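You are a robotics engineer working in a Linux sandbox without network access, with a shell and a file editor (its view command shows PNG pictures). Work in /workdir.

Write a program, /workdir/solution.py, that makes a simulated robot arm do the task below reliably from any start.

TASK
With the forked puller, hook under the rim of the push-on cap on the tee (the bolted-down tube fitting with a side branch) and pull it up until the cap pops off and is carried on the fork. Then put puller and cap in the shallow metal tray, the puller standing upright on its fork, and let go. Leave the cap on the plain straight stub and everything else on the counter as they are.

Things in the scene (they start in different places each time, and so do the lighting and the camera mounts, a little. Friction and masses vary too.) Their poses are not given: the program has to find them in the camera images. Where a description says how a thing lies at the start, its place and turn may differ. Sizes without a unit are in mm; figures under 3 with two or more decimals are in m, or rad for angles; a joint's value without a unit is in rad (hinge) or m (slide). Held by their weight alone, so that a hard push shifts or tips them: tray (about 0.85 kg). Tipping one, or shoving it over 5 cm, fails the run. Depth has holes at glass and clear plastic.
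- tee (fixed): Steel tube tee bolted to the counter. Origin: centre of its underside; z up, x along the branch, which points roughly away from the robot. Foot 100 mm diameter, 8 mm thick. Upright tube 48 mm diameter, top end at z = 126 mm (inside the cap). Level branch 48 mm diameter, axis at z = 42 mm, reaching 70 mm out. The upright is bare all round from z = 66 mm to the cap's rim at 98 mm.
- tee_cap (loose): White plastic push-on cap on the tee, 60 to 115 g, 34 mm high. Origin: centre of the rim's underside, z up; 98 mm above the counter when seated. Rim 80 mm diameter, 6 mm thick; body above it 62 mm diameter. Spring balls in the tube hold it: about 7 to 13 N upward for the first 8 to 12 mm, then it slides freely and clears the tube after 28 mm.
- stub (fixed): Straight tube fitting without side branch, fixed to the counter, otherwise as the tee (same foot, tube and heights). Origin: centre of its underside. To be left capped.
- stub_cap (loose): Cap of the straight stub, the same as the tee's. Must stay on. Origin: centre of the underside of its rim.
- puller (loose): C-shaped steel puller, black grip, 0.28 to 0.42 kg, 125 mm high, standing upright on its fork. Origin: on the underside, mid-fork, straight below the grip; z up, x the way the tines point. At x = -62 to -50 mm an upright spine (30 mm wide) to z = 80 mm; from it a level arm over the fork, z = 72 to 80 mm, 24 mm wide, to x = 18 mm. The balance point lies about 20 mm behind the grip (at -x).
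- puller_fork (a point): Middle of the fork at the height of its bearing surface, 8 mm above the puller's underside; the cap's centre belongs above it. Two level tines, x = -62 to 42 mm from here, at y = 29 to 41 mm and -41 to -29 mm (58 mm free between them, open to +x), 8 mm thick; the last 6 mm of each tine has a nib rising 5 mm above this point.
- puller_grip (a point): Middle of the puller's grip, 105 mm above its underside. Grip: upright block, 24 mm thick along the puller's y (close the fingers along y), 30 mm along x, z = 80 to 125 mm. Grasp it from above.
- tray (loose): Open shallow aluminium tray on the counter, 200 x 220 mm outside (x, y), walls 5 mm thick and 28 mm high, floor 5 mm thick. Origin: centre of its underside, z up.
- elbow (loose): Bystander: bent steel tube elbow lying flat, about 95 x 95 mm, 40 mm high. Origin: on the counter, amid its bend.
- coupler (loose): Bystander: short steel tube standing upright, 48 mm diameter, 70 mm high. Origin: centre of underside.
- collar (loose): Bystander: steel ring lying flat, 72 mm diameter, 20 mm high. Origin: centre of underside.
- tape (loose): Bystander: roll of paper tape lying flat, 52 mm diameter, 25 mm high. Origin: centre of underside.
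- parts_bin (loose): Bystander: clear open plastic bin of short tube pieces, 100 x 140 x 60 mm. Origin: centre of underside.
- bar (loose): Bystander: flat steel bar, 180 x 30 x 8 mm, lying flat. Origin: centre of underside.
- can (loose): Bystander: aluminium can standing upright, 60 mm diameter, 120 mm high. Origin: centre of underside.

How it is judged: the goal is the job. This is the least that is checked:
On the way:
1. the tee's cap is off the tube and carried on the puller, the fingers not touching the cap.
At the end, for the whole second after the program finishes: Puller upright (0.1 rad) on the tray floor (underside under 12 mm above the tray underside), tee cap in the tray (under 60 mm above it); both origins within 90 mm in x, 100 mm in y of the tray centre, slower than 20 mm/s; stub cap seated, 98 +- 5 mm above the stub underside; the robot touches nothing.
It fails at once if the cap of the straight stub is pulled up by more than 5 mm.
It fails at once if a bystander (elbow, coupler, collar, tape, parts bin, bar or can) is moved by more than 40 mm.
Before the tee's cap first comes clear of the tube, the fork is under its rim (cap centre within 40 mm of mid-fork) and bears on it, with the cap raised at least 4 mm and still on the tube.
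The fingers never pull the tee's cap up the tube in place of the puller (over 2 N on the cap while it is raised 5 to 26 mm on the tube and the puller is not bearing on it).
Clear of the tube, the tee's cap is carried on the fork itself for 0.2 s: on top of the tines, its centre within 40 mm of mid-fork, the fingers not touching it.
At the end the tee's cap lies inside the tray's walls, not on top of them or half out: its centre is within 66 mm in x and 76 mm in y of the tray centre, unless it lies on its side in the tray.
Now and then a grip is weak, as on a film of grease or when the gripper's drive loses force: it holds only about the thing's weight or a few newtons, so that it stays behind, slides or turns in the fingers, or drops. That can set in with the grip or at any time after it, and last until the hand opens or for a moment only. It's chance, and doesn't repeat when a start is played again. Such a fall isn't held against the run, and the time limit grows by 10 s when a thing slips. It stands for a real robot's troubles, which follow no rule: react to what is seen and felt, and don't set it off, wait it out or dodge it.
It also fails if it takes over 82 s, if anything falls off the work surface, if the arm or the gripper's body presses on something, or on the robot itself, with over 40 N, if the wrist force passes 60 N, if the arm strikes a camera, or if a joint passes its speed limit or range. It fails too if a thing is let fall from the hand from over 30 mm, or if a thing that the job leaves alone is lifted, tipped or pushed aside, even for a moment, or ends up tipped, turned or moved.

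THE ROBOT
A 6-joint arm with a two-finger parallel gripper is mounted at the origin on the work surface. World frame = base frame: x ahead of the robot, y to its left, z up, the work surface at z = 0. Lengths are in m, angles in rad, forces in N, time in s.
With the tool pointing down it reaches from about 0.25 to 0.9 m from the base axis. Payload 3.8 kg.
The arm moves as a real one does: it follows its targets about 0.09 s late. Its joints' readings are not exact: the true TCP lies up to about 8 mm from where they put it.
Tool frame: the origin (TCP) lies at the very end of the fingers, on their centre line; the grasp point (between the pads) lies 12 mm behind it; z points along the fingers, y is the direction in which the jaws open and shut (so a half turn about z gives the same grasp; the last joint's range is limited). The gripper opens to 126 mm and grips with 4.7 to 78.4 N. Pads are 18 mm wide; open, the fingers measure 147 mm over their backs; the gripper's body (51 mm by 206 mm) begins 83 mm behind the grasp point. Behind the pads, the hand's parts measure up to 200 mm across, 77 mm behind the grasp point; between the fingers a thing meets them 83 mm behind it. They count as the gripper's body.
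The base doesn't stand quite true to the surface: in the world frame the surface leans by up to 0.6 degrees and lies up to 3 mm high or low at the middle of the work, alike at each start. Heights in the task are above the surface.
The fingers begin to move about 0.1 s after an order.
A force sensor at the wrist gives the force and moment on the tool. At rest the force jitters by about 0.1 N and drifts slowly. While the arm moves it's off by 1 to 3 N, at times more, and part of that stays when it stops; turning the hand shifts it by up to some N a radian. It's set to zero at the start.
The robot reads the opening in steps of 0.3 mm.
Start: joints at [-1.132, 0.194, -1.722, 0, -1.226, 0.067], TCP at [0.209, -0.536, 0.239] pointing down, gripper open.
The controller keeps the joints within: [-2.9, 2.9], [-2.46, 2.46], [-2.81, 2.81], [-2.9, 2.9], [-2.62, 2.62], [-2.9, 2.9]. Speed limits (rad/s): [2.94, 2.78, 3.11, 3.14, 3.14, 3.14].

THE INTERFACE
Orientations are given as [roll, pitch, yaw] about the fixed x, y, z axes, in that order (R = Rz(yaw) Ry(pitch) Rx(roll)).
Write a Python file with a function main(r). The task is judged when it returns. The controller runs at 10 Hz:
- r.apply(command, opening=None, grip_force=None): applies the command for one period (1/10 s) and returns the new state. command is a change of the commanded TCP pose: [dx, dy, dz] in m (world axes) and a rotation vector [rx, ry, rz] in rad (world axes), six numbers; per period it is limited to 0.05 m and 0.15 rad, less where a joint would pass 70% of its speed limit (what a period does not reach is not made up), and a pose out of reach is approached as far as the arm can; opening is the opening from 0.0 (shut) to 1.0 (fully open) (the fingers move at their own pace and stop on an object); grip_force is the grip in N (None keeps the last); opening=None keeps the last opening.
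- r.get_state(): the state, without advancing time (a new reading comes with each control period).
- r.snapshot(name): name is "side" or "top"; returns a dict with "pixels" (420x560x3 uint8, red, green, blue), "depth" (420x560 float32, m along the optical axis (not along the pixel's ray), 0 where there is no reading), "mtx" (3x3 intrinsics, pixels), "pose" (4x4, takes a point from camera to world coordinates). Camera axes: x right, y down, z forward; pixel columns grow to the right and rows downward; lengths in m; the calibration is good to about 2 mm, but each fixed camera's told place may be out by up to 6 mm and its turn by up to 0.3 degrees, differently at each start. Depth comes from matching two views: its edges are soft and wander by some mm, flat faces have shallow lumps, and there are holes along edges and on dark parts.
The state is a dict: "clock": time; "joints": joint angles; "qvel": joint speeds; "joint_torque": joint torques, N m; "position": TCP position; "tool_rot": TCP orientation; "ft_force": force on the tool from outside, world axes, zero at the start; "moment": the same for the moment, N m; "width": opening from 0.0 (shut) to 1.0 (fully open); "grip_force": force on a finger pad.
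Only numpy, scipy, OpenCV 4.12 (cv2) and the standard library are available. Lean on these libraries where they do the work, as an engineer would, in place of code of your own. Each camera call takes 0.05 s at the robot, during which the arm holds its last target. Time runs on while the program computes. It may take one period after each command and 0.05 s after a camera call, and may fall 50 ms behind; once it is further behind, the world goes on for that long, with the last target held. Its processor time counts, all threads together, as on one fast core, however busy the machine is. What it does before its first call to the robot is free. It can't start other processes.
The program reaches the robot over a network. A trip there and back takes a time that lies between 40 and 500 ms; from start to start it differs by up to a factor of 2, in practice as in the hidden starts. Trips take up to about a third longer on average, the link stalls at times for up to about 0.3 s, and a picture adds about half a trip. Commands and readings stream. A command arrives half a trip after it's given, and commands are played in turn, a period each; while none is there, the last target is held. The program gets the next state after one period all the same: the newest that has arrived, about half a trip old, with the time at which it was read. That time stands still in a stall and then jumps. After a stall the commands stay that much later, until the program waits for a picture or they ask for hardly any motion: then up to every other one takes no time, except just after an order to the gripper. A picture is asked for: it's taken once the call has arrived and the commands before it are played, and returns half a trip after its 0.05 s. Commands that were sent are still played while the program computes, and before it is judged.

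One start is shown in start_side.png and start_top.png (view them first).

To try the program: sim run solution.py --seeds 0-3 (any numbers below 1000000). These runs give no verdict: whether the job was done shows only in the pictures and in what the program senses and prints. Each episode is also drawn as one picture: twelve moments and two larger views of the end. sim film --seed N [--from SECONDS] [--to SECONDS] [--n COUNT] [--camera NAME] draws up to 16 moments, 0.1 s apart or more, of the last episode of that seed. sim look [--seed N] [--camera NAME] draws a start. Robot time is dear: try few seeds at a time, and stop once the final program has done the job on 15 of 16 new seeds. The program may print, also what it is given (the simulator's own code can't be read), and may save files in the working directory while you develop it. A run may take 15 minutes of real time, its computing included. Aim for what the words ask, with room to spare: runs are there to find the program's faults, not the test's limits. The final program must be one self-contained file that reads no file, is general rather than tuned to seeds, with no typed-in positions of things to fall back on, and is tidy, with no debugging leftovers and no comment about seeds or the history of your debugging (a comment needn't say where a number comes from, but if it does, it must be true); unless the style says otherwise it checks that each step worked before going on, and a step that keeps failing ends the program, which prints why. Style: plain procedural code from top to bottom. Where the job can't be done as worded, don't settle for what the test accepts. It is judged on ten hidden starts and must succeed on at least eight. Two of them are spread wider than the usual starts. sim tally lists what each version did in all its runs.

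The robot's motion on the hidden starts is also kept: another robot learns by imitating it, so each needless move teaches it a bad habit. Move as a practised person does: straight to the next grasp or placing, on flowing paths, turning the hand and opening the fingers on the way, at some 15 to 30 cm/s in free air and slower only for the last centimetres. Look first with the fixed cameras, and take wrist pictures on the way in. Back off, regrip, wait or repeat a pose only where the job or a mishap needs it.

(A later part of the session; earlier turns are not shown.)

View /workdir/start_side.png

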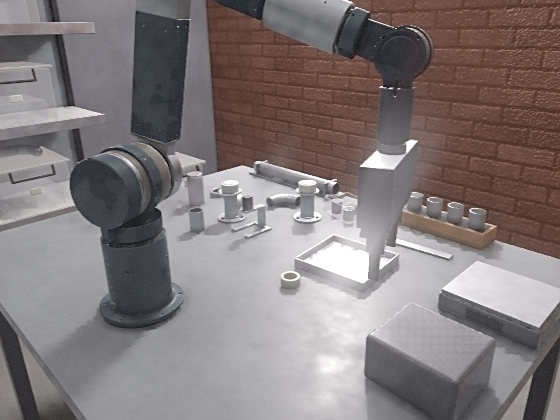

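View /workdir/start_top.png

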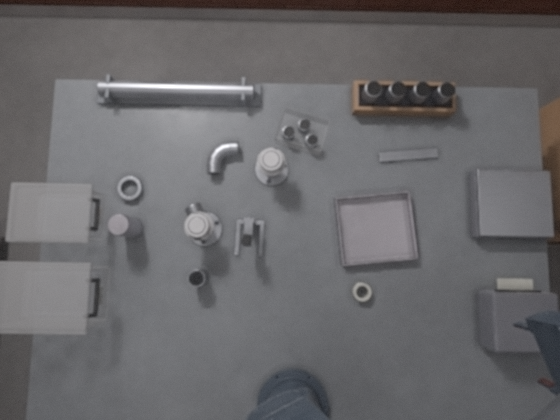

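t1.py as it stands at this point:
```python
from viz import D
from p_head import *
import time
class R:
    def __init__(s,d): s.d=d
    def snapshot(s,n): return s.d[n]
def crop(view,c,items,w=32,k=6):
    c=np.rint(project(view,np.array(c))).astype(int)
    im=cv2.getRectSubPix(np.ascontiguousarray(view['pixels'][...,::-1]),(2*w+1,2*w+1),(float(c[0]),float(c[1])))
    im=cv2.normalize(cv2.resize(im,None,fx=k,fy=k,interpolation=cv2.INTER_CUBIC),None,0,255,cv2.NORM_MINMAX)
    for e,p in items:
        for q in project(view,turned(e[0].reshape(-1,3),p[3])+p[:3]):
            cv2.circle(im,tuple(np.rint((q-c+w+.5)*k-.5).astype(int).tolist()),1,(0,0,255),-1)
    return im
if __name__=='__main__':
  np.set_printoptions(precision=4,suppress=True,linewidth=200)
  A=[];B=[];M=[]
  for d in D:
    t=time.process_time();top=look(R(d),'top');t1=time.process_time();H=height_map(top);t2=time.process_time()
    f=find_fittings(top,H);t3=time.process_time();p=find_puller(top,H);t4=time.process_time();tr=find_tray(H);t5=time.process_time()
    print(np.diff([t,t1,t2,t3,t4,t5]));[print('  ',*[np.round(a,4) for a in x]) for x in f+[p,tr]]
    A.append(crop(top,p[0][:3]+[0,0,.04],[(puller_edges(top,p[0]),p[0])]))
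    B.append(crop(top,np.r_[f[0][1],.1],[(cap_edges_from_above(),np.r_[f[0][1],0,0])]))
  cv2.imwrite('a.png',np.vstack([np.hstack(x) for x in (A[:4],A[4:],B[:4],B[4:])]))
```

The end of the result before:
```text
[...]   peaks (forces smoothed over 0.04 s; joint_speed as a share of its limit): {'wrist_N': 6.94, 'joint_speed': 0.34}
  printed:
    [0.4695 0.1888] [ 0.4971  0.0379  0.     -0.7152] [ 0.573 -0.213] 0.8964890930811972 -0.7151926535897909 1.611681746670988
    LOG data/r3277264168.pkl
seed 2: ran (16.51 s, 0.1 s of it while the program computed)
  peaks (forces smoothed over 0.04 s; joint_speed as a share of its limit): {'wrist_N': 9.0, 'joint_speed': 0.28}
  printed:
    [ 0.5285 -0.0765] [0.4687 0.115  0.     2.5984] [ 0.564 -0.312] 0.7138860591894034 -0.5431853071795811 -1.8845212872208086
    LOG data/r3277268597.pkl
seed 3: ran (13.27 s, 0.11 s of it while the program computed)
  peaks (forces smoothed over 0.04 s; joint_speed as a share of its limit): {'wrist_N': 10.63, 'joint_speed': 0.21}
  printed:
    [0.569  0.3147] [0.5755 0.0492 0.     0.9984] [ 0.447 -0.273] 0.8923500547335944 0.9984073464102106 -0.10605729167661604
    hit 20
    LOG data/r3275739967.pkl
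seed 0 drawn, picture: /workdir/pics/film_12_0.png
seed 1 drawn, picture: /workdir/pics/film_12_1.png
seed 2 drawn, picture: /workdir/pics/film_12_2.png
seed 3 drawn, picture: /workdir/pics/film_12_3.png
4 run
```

```bash
cd /workdir; cat > t2.py <<'E'
from t1 import *
import pickle,sys
np.set_printoptions(precision=4,suppress=True,linewidth=200)
rows=[]
for f in sys.argv[1:]:
    log,pics=pickle.load(open(f'data/r{f}.pkl','rb'))
    row=[]
    for n,i,s,v in pics[2:]:
        V=look(R({n:v}),n)
        row.append(crop(V,s['position']-[0,0,.04],[],w=50,k=3))
    rows.append(np.hstack(row))
    print(f)
    for s in log[pics[2][1]-10:pics[2][1]+8]+log[pics[5][1]::3]: print(round(s['clock'],2),s['position'],s['ft_force'].round(1),s['moment'].round(2),round(s['width']*126,1),round(s['grip_force'],1))
cv2.imwrite('a.png',np.vstack(rows))
E
python3 t2.py 3277221083 3277264168 3277268597 3275739967
```

View /workdir/a.png

View /workdir/pics/film_12_3.png

```text
3277221083
3.72 [0.455  0.0529 0.1006] [-2.4 -2.1 -0.4] [-0.06  0.09  0.02] 75.5 0.0
3.82 [0.4541 0.0527 0.0933] [-1.8 -2.  -0.5] [-0.05  0.09  0.02] 75.5 0.0
3.92 [0.4542 0.0527 0.0908] [-2.2 -1.9 -0.5] [-0.06  0.1   0.03] 75.5 0.0
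4.02 [0.4546 0.0528 0.0907] [-2.4 -1.8 -0.1] [-0.03  0.09  0.03] 74.6 0.0
4.12 [0.4546 0.0528 0.0907] [-2.1 -2.   0.1] [-0.06  0.06  0.03] 58.2 0.0
4.22 [0.4546 0.0528 0.0907] [-2.  -1.8  0.2] [-0.04  0.09  0.03] 36.5 0.0
4.32 [0.4547 0.0528 0.0907] [-1.9 -1.9  0.3] [-0.16 -0.03  0.04] 23.7 69.5
4.42 [0.4547 0.0528 0.0907] [-2.1 -1.5  0.8] [-0.09 -0.02  0.03] 23.7 69.5
4.52 [0.4547 0.0528 0.0907] [-2.3 -1.6  0.7] [-0.1  -0.02  0.05] 23.7 69.5
4.62 [0.4547 0.0528 0.0907] [-1.1 -1.3  5.6] [-0.03 -0.28  0.04] 23.7 69.5
5.06 [0.4547 0.0528 0.0907] [-1.  -1.1  5.6] [-0.02 -0.28  0.04] 23.7 69.5
5.16 [0.4547 0.0528 0.0907] [-1.1 -1.2  5.6] [-0.03 -0.29  0.03] 23.7 69.5
5.26 [0.4542 0.0527 0.0908] [-0.5 -2.1 -4.1] [-0.05 -0.21  0.04] 23.7 69.4
5.36 [0.4481 0.0515 0.0959] [-3.4 -2.1 -5.5] [-0.05  0.17  0.03] 23.7 69.4
5.46 [0.4479 0.0514 0.1115] [-2.9 -2.3 -4.6] [-0.03  0.02  0.04] 23.7 69.4
5.56 [0.4502 0.0519 0.1322] [-1.7 -1.9 -3.3] [-0.   -0.04  0.03] 23.7 69.4
5.66 [0.4511 0.0521 0.1529] [-1.6 -1.7 -3.7] [ 0.   -0.04  0.03] 23.7 69.4
5.76 [0.4512 0.0521 0.173 ] [-1.9 -2.6 -3.8] [ 0.   -0.01  0.03] 23.7 69.4
8.31 [ 0.5313 -0.1365  0.1678] [-2.  -1.8 -3.9] [-0.   -0.01  0.03] 23.7 69.4
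8.61 [ 0.5311 -0.1371  0.1678] [-2.1 -1.9 -3.9] [-0.02 -0.    0.02] 23.7 69.4
8.91 [ 0.5307 -0.1365  0.1657] [-2.7 -2.3 -4.2] [-0.04  0.07  0.01] 23.7 69.4
9.21 [ 0.5396 -0.1307  0.1673] [-2.3 -2.3 -4.1] [-0.01 -0.01  0.03] 23.7 69.4
9.51 [ 0.5447 -0.1263  0.1676] [-2.4 -1.9 -4.2] [-0.02  0.04  0.02] 23.7 69.4
9.81 [ 0.5489 -0.1224  0.1678] [-2.2 -2.2 -3.9] [-0.03  0.01  0.03] 23.7 69.4
10.11 [ 0.5534 -0.1186  0.1678] [-2.2 -2.  -3.9] [-0.    0.02  0.03] 23.7 69.4
10.41 [ 0.5581 -0.1148  0.1678] [-2.5 -1.9 -3.9] [-0.   -0.    0.04] 23.7 69.4
10.71 [ 0.5627 -0.1111  0.1678] [-2.1 -2.2 -3.8] [-0.01  0.01  0.05] 23.7 69.4
11.01 [ 0.5674 -0.1073  0.1678] [-2.1 -2.  -4. ] [-0.02 -0.    0.02] 23.7 69.4
11.31 [ 0.572  -0.1035  0.1678] [-2.4 -2.2 -4. ] [-0.02  0.02  0.04] 23.7 69.4
11.61 [ 0.5767 -0.0997  0.1678] [-2.4 -2.1 -3.9] [-0.02  0.01  0.03] 23.7 69.4
11.91 [ 0.5813 -0.096   0.1678] [-1.9 -2.1 -3.7] [-0.01 -0.    0.02] 23.7 69.4
12.21 [ 0.586  -0.0922  0.1678] [-2.3 -2.2 -3.8] [-0.03  0.01  0.03] 23.7 69.4
12.51 [ 0.5907 -0.0884  0.1678] [-2.1 -1.6 -4.1] [-0.01 -0.    0.03] 23.7 69.4
12.81 [ 0.5953 -0.0846  0.1678] [-2.  -1.6 -4. ] [-0.01 -0.    0.04] 23.7 69.4
13.11 [ 0.6    -0.0809  0.1678] [-2.  -1.8 -4. ] [-0.01 -0.01  0.03] 23.7 69.4
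13.41 [ 0.6047 -0.0771  0.1678] [-2.2 -2.  -4.1] [-0.03  0.01  0.03] 23.7 69.4
13.71 [ 0.6058 -0.0761  0.1677] [-2.3 -2.  -3.8] [-0.02  0.01  0.03] 23.7 69.4
3277264168
3.82 [0.4987 0.0377 0.105 ] [ 1.   0.5 -0.6] [ 0.01 -0.01  0.01] 75.5 0.0
3.92 [0.4977 0.0375 0.0939] [-0.2  0.8 -1.1] [ 0.02 -0.02  0.01] 75.5 0.0
4.02 [0.4971 0.0374 0.088 ] [ 0.2  0.6 -0.7] [ 0.02  0.   -0.  ] 75.5 0.0
4.12 [0.4974 0.0375 0.0868] [ 0.5  0.6 -0.1] [0.02 0.01 0.01] 75.5 0.0
4.22 [0.4977 0.0375 0.0868] [0.4 0.5 0.1] [0.01 0.   0.01] 66.4 0.0
4.32 [0.4977 0.0375 0.0868] [0.4 0.5 0. ] [-0.    0.01  0.  ] 45.8 0.0
4.42 [0.4978 0.0375 0.0868] [ 1.5 -2.5  2.1] [-0.65  0.2  -0.25] 23.7 32.6
4.52 [0.4978 0.0375 0.0868] [-0.1  0.8  3.1] [0.08 0.12 0.04] 23.7 69.8
4.62 [0.4978 0.0375 0.0868] [-0.2  0.8  3. ] [0.07 0.13 0.04] 23.7 69.8
4.72 [0.4978 0.0375 0.0868] [-0.3  0.9  3. ] [0.07 0.14 0.04] 23.7 69.8
5.28 [0.4978 0.0375 0.0868] [1.9 1.5 6.6] [ 0.19 -0.33  0.04] 23.7 69.8
5.38 [0.4978 0.0375 0.0868] [1.9 1.4 6.8] [ 0.19 -0.32  0.03] 23.7 69.8
5.48 [0.4978 0.0375 0.0868] [2.2 1.4 4.8] [ 0.13 -0.34  0.03] 23.7 69.8
5.58 [0.4941 0.037  0.0892] [ 0.7  0.7 -4.7] [-0.06 -0.07  0.  ] 23.7 69.8
5.68 [0.4906 0.0364 0.1006] [-0.4  0.5 -5. ] [-0.05  0.05  0.03] 23.7 69.8
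5.78 [0.4927 0.0368 0.1202] [ 0.8  0.8 -3.8] [-0.04 -0.08  0.01] 23.7 69.8
5.88 [0.4941 0.037  0.1413] [ 0.4  0.6 -3.3] [-0.02 -0.09  0.01] 23.7 69.8
5.98 [0.4944 0.037  0.1616] [-0.6 -0.1 -3.3] [-0.02 -0.05  0.  ] 23.7 69.8
9.25 [0.4108 0.114  0.162 ] [-0.1  2.2 -2.9] [ 0.07 -0.03  0.04] 23.7 69.8
9.55 [0.4102 0.1138 0.1615] [-0.1  2.1 -2.9] [ 0.05 -0.05  0.05] 23.7 69.8
9.85 [0.4089 0.1154 0.1584] [-0.7  1.9 -3.2] [0.03 0.   0.05] 23.7 69.8
10.15 [0.4164 0.1215 0.1612] [ 0.2  2.1 -2.4] [ 0.09 -0.09  0.02] 23.7 69.8
10.45 [0.4204 0.1263 0.1615] [-0.2  2.1 -2.6] [ 0.05 -0.05  0.01] 23.7 69.8
10.75 [0.4243 0.131  0.1616] [-0.1  2.1 -3.1] [ 0.06 -0.03  0.02] 23.7 69.8
11.05 [0.428  0.1357 0.1616] [-0.4  2.1 -2.8] [ 0.06 -0.04  0.02] 23.7 69.8
11.35 [0.4318 0.1404 0.1616] [-0.   2.2 -3.1] [ 0.07 -0.05  0.03] 23.7 69.8
11.65 [0.4356 0.1452 0.1616] [-0.3  1.8 -3. ] [ 0.06 -0.03  0.03] 23.7 69.8
11.95 [0.4395 0.1499 0.1616] [-0.2  1.8 -2.8] [ 0.05 -0.03  0.03] 23.7 69.8
12.25 [0.4434 0.1546 0.1616] [-0.2  2.2 -3. ] [ 0.05 -0.03  0.02] 23.7 69.8
12.55 [0.4473 0.1594 0.1616] [-0.1  2.1 -2.6] [ 0.06 -0.04  0.03] 23.7 69.8
12.85 [0.4506 0.1639 0.1616] [-0.1  2.2 -2.9] [ 0.06 -0.05  0.02] 23.7 69.8
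13.15 [0.4542 0.1685 0.1616] [-0.4  2.1 -2.8] [ 0.06 -0.05  0.02] 23.7 69.8
13.45 [0.4579 0.1732 0.1616] [-0.3  1.7 -2.9] [ 0.06 -0.05  0.03] 23.7 69.8
13.75 [0.4617 0.1779 0.1616] [-0.   2.  -2.9] [ 0.05 -0.04  0.04] 23.7 69.8
14.05 [0.4654 0.1826 0.1616] [-0.1  1.9 -2.9] [ 0.05 -0.04  0.03] 23.7 69.8
14.35 [0.4692 0.1872 0.1616] [-0.3  1.9 -2.9] [ 0.08 -0.04  0.04] 23.7 69.8
14.65 [0.4707 0.1891 0.1616] [-0.3  1.8 -3. ] [ 0.07 -0.04  0.03] 23.7 69.8
3277268597
3.93 [0.4695 0.1145 0.1054] [ 0.3  0.4 -0.2] [0.   0.03 0.01] 75.5 0.0
4.03 [0.4688 0.1142 0.0988] [ 0.4 -0.  -0.8] [0.01 0.02 0.01] 75.5 0.0
4.13 [0.469  0.1143 0.0968] [-0.   0.2 -0.1] [ 0.01  0.01 -0.  ] 75.5 0.0
4.23 [0.4693 0.1144 0.0968] [-0.2  0.1  0.3] [0.01 0.01 0.01] 75.2 0.0
4.33 [0.4694 0.1144 0.0968] [0.1 0.1 0.2] [-0.    0.01  0.  ] 59.9 0.0
4.43 [0.4694 0.1144 0.0968] [0.1 0.1 0.2] [-0.01  0.01 -0.  ] 38.4 0.0
4.53 [0.4695 0.1145 0.0968] [0.3 0.7 2. ] [-0.19  0.15 -0.05] 23.7 69.7
4.63 [0.4695 0.1145 0.0968] [0.2 0.9 4.6] [-0.07  0.11 -0.03] 23.7 69.7
4.73 [0.4695 0.1145 0.0968] [0.2 1.  4.8] [-0.07  0.1  -0.03] 23.7 69.7
4.83 [0.4695 0.1145 0.0968] [0.3 0.9 4.7] [-0.06  0.12 -0.03] 23.7 69.7
5.32 [0.4695 0.1145 0.0968] [1.8 1.9 8.9] [ 0.1  -0.2  -0.02] 23.7 69.7
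5.42 [0.4695 0.1145 0.0968] [1.5 1.8 8.9] [ 0.13 -0.2  -0.02] 23.7 69.7
5.52 [0.4692 0.1144 0.0968] [2.9 0.7 1.1] [-0.   -0.45  0.05] 23.7 69.7
5.62 [0.4633 0.1124 0.1006] [-1.3 -0.2 -6.1] [-0.01  0.25 -0.  ] 23.7 69.7
5.72 [0.4622 0.1121 0.1153] [ 0.2 -0.3 -4.7] [0.02 0.08 0.01] 23.7 69.7
5.82 [0.4646 0.1129 0.136 ] [ 0.5  0.3 -4.6] [ 0.06 -0.    0.02] 23.7 69.7
5.92 [0.4656 0.1132 0.157 ] [-0.  -0.6 -3.8] [ 0.04  0.01 -0.01] 23.7 69.7
6.02 [0.4658 0.1133 0.177 ] [-0.1  0.3 -4.2] [0.05 0.04 0.  ] 23.7 69.7
9.29 [ 0.4572 -0.1395  0.1746] [-0.4 -0.4 -4. ] [ 0.05 -0.06 -0.01] 23.7 69.7
9.59 [ 0.4572 -0.1395  0.1746] [-0.2 -0.5 -3.8] [ 0.02 -0.11 -0.  ] 23.7 69.7
9.89 [ 0.4567 -0.1386  0.1724] [-0.5 -0.6 -4.2] [ 0.01 -0.08  0.  ] 23.7 69.7
10.19 [ 0.4644 -0.1329  0.1739] [-0.5 -0.6 -3.9] [ 0.05 -0.1   0.01] 23.7 69.7
10.49 [ 0.4698 -0.1285  0.1743] [-0.7 -0.5 -4.1] [ 0.04 -0.07  0.  ] 23.7 69.7
10.79 [ 0.4747 -0.1247  0.1745] [-0.5 -0.5 -4. ] [ 0.05 -0.06  0.01] 23.7 69.7
11.09 [ 0.4794 -0.1208  0.1745] [-0.6 -0.4 -3.9] [ 0.06 -0.06  0.02] 23.7 69.7
11.39 [ 0.4835 -0.1168  0.1745] [-0.7 -0.7 -4. ] [ 0.05 -0.08  0.01] 23.7 69.7
11.69 [ 0.4878 -0.1128  0.1745] [-0.5 -0.5 -4. ] [ 0.05 -0.07  0.01] 23.7 69.7
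11.99 [ 0.4923 -0.1089  0.1745] [-0.6 -0.4 -3.7] [ 0.04 -0.06  0.  ] 23.7 69.7
12.29 [ 0.4968 -0.1049  0.1745] [-0.4 -0.5 -4.2] [ 0.03 -0.08  0.01] 23.7 69.7
12.59 [ 0.5013 -0.101   0.1745] [-0.6 -0.7 -4.2] [ 0.03 -0.08  0.01] 23.7 69.7
12.89 [ 0.5059 -0.0971  0.1745] [-0.7  0.  -3.9] [ 0.04 -0.08  0.01] 23.7 69.7
13.19 [ 0.5104 -0.0932  0.1745] [-0.4 -0.7 -4.2] [ 0.05 -0.07  0.02] 23.7 69.7
13.49 [ 0.5149 -0.0892  0.1745] [-0.5 -0.4 -4. ] [ 0.04 -0.06  0.01] 23.7 69.7
13.79 [ 0.5195 -0.0853  0.1745] [-0.4 -0.7 -4.1] [ 0.03 -0.06  0.01] 23.7 69.7
14.09 [ 0.524  -0.0814  0.1745] [-0.2 -0.5 -4. ] [ 0.07 -0.05  0.  ] 23.7 69.7
14.39 [ 0.5286 -0.0774  0.1745] [-0.4 -0.6 -4. ] [ 0.06 -0.07  0.  ] 23.7 69.7
14.69 [ 0.5299 -0.0764  0.1745] [-0.4 -0.3 -4. ] [ 0.05 -0.06 -0.  ] 23.7 69.7
3275739967
3.95 [0.5752 0.0486 0.0969] [-0.5 -0.2 -0.5] [0.01 0.01 0.01] 75.5 0.0
4.05 [0.5751 0.0486 0.0903] [-0.9 -0.4 -0.4] [ 0.    0.03 -0.  ] 75.5 0.0
4.15 [0.5755 0.0487 0.0881] [-0.5 -0.4 -0.4] [0.   0.   0.01] 75.5 0.0
4.25 [0.5759 0.0487 0.0881] [-0.8 -0.1 -0.1] [-0.    0.02  0.01] 75.2 0.0
4.35 [0.5759 0.0487 0.0881] [-0.8 -0.2 -0.1] [-0.01  0.    0.02] 59.9 0.0
4.45 [0.5759 0.0487 0.0881] [-0.7 -0.4 -0. ] [-0.01  0.01  0.01] 38.4 0.0
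4.54 [0.5761 0.0488 0.0882] [-0.8  0.4  2. ] [ 0.02 -0.15  0.04] 23.7 69.2
4.65 [0.5761 0.0488 0.0882] [-0.7  0.4  2.1] [ 0.09 -0.18  0.05] 23.7 69.2
4.75 [0.5761 0.0488 0.0882] [-0.7  0.3  2.1] [ 0.1  -0.18  0.06] 23.7 69.2
4.85 [0.5761 0.0488 0.0882] [-0.8  0.4  2. ] [ 0.09 -0.15  0.04] 23.7 69.2
5.34 [0.5761 0.0488 0.0882] [-0.9  0.4  1.9] [ 0.08 -0.18  0.05] 23.7 69.2
5.44 [0.5761 0.0488 0.0882] [-0.8  0.4  2.1] [ 0.1  -0.18  0.04] 23.7 69.2
5.54 [0.5759 0.0487 0.0883] [ 0.9 -0.5 -4.8] [ 0.01 -0.22  0.02] 23.7 69.2
5.63 [0.5714 0.048  0.0923] [-0.9 -0.5 -5.4] [0.02 0.03 0.  ] 23.7 69.2
5.74 [0.5697 0.0478 0.108 ] [-1.6  0.1 -4.6] [0.02 0.06 0.01] 23.7 69.2
5.84 [0.5725 0.0482 0.1296] [-0.9 -0.7 -3.9] [ 0.04 -0.08  0.01] 23.7 69.2
5.93 [0.5736 0.0484 0.1491] [-0.4  0.5 -3.4] [ 0.04 -0.06  0.  ] 23.7 69.2
6.04 [0.5736 0.0484 0.1709] [-0.9 -0.9 -3.4] [ 0.05 -0.03 -0.01] 23.7 69.2
8.73 [0.5097 0.2404 0.1607] [-0.7 -0.4 -3.9] [ 0.03 -0.03  0.02] 23.7 69.2
9.03 [0.5097 0.2404 0.1607] [-0.7 -0.4 -3.9] [ 0.04 -0.02  0.01] 23.7 69.2
9.33 [0.5096 0.2421 0.1582] [-1.3 -0.8 -4.2] [0.   0.03 0.01] 23.7 69.2
9.63 [0.5174 0.249  0.1604] [-0.8 -0.3 -3.8] [ 0.03 -0.03  0.  ] 23.7 69.2
9.93 [0.5203 0.2531 0.1606] [-0.9 -0.7 -3.6] [ 0.03 -0.03  0.01] 23.7 69.2
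10.22 [0.5239 0.2576 0.1606] [-0.5 -0.4 -3.7] [ 0.05 -0.02  0.01] 23.7 69.2
10.53 [0.5277 0.2624 0.1607] [-0.7 -0.3 -3.7] [ 0.04 -0.03  0.  ] 23.7 69.2
10.83 [0.5308 0.2667 0.1605] [-3.5 -0.6 -3.6] [-0.1   0.76  0.16] 23.7 69.1
11.13 [0.5329 0.2707 0.1597] [-9.4 -0.7 -3.5] [-0.04  2.65  0.5 ] 23.7 69.0
11.43 [0.5334 0.2719 0.1594] [-10.7   0.1  -3.8] [0.19 2.98 0.56] 23.7 69.0
```

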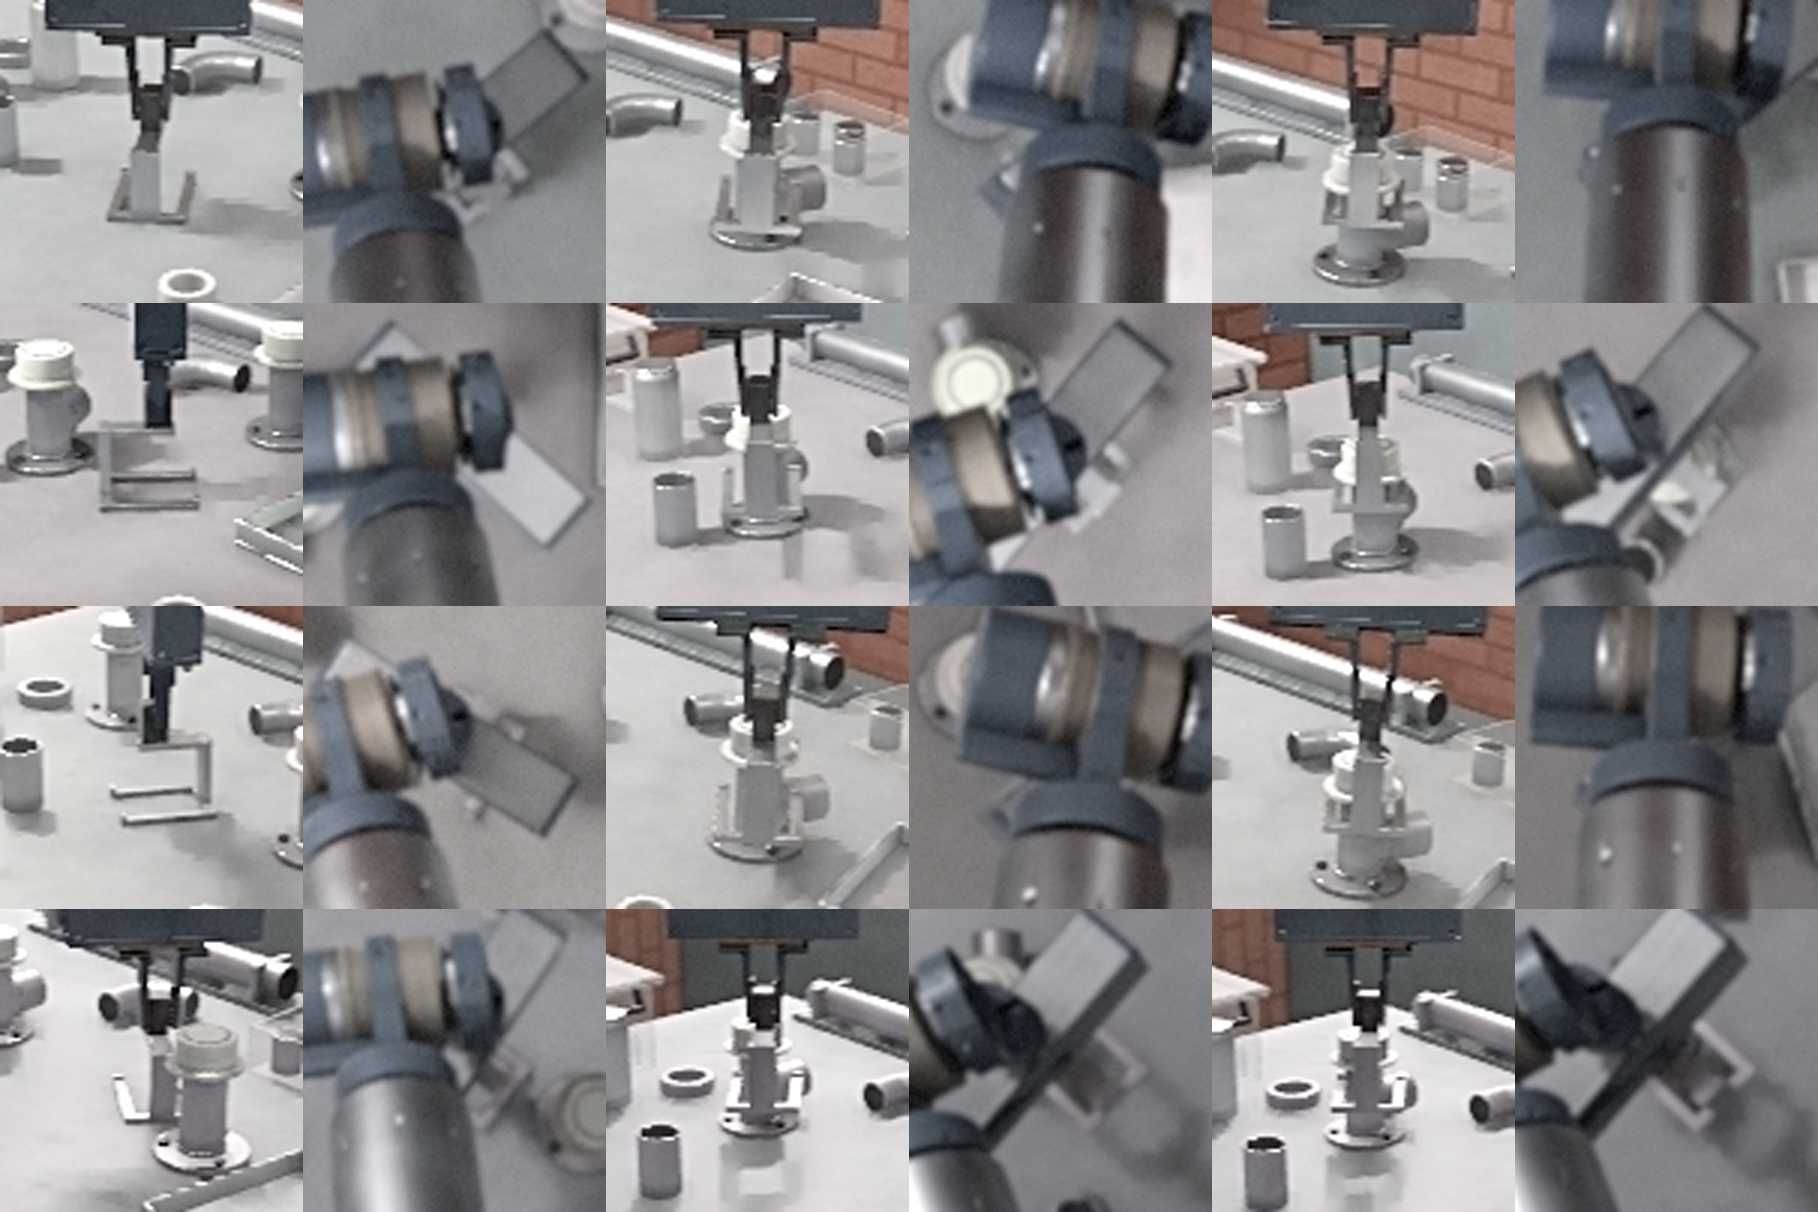

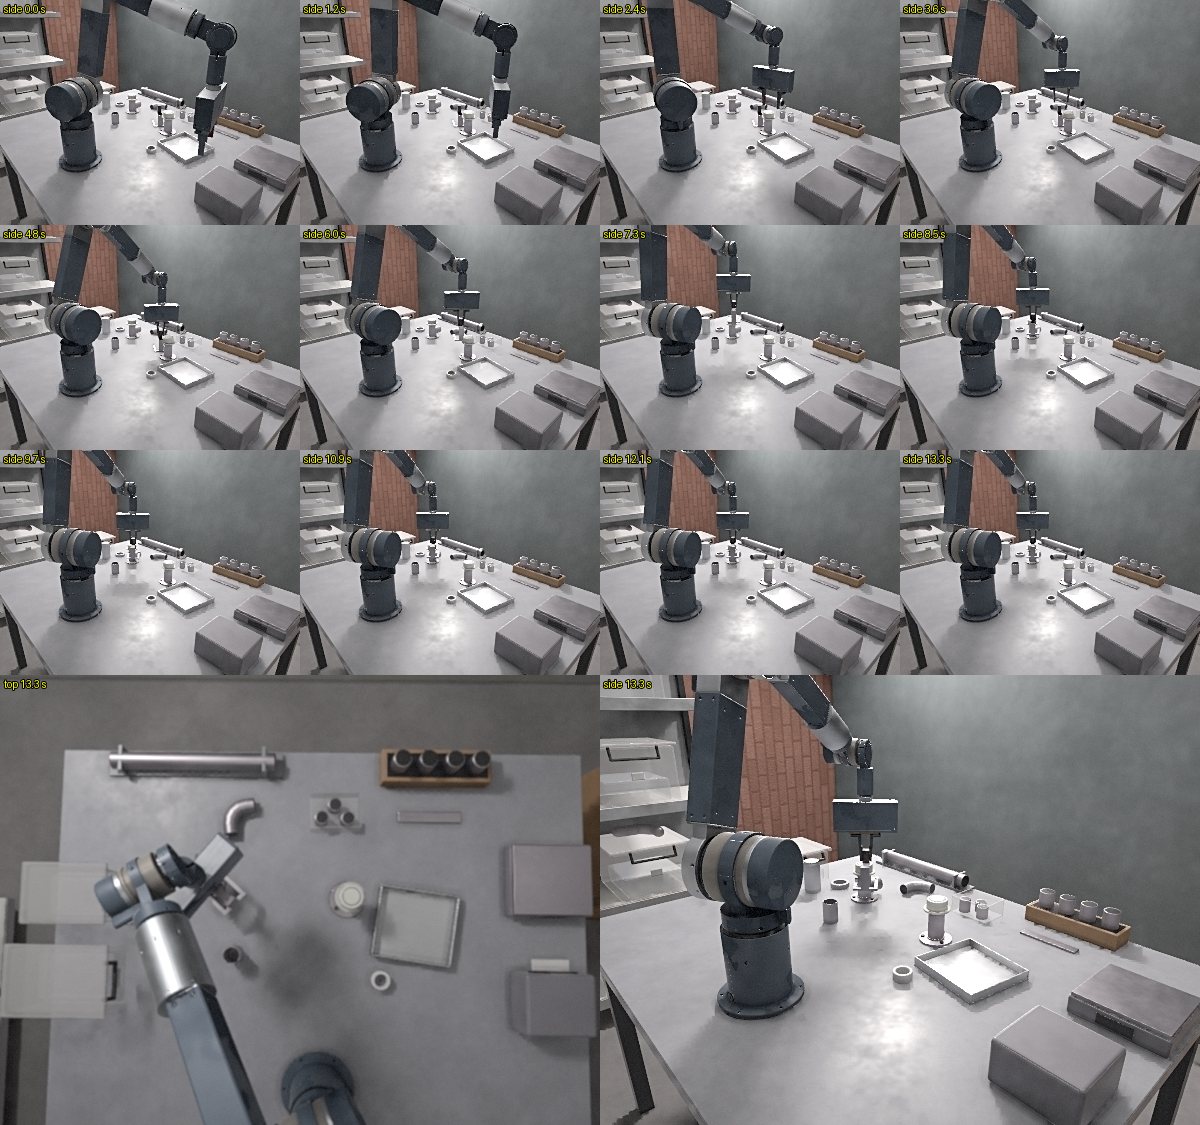

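```bash
cd /workdir; cat > t3.py <<'E'
from t1 import *
import pickle,sys
np.set_printoptions(precision=4,suppress=True,linewidth=200)
def fitting_edges(view, xy):
    sight = xy - view["pose"][:2, 3]
    left = np.array([-sight[1], sight[0], 0]) / np.linalg.norm(sight)
    points=[]
    for radius, low, high, runs in ((0.024, 0.014, 0.088, 4), (0.040, 0.098, 0.104, 1), (0.031, 0.110, 0.130, 2)):
        points += [radius * s * left + [0, 0, z] for s in (-1, 1) for z in np.linspace(low, high, 4 * runs)]
    tangents=[[0,0,1.]]*len(points)
    ahead=np.cross(left,[0,0,1])
    for radius,z,a0,a1 in ((.031,.132,-1.4,1.4),(.040,.098,1.7,4.58),(.05,0,1.7,4.58)):
        for a in np.linspace(a0,a1,16):
            points.append(radius*(np.cos(a)*ahead+np.sin(a)*left)+[0,0,z]); tangents.append(-np.sin(a)*ahead+np.cos(a)*left)
    return (np.reshape(points,(-1,4,3)),np.reshape(tangents,(-1,4,3))),left
HAND=np.array([[-25.5,25.5,-103,103,188,290],[-9,9,12,21,93,165],[-9,9,-21,-12,93,165]])/1000
rows=[]
for f in sys.argv[1:]:
    log,pics=pickle.load(open(f'data/r{f}.pkl','rb'))
    V=[look(R({n:v}),n) for n,i,s,v in pics]
    H=height_map(V[0]);F=find_fittings(V[0],H);row=[]
    for k in (0,1):
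        xy=F[k][1];e,left=fitting_edges(V[1],xy)
        p,sc=fit_edges(V[1],e,np.r_[xy,0,0],[np.r_[left*.016,0],[0,0,.008,0]])
        print('fit',(p[:2]-xy)@left[:2],p[2],sc)
        if k==0: row.append(crop(V[1],np.r_[xy,.07],[(e,p)],w=37,k=6)); L=left
    v=V[4];v['plane']=V[1]['plane'];s=pics[4][2];yaw=np.arctan2(-L[0],L[1])
    p0=np.r_[s['position'][:2],.076,yaw]
    eye = turned((v["pose"][:3, 3] - p0[:3])[None], -p0[3])[0]
    it=[]
    for B in (PULLER,HAND):
        e=box_edges(B,eye);p,sc=fit_edges(v,e,p0,[np.r_[L*.02,0],[0,0,.012,0]]);print('  ',(p-p0)[:2]@L[:2],p[2],sc);it.append((e,p))
    row.append(crop(v,p0[:3]+[0,0,.05],it[:1],w=37,k=6));row.append(crop(v,p0[:3]+[0,0,.05],[],w=37,k=6));row.append(crop(v,p0[:3]+[0,0,.2],it[1:],w=37,k=6))
    rows.append(np.hstack(row))
cv2.imwrite('a.png',np.vstack(rows))
E
python3 t3.py 3277221083 3277264168 3277268597 3275739967
```

View /workdir/a.png

```text
fit 0.0 -0.00468 2.9413202
fit 0.003360000000000016 -0.00332 3.6783614
   -0.0015999999999999775 0.07096 2.4102266
   -0.002499999999999987 0.07102 2.6130643
fit -0.007999999999999997 0.00031999999999999997 3.183144
fit -0.010639999999999995 0.00136 3.789772
   -0.004199999999999987 0.0835 2.5033705
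   -0.004199999999999987 0.07497999999999999 3.3941855
fit -0.0020000000000000126 -0.00132 2.9866996
fit -0.0033600000000000084 0.01 3.1257024
   -0.003299999999999999 0.07647999999999999 2.2553978
   -0.003299999999999999 0.082 3.5679412
fit -0.0006399999999999733 0.001 3.1104617
fit 0.0013600000000000086 0.00264 3.8707132
   -0.006600000000000022 0.0775 3.3109794
   -0.004999999999999984 0.07203999999999999 3.6542606
```

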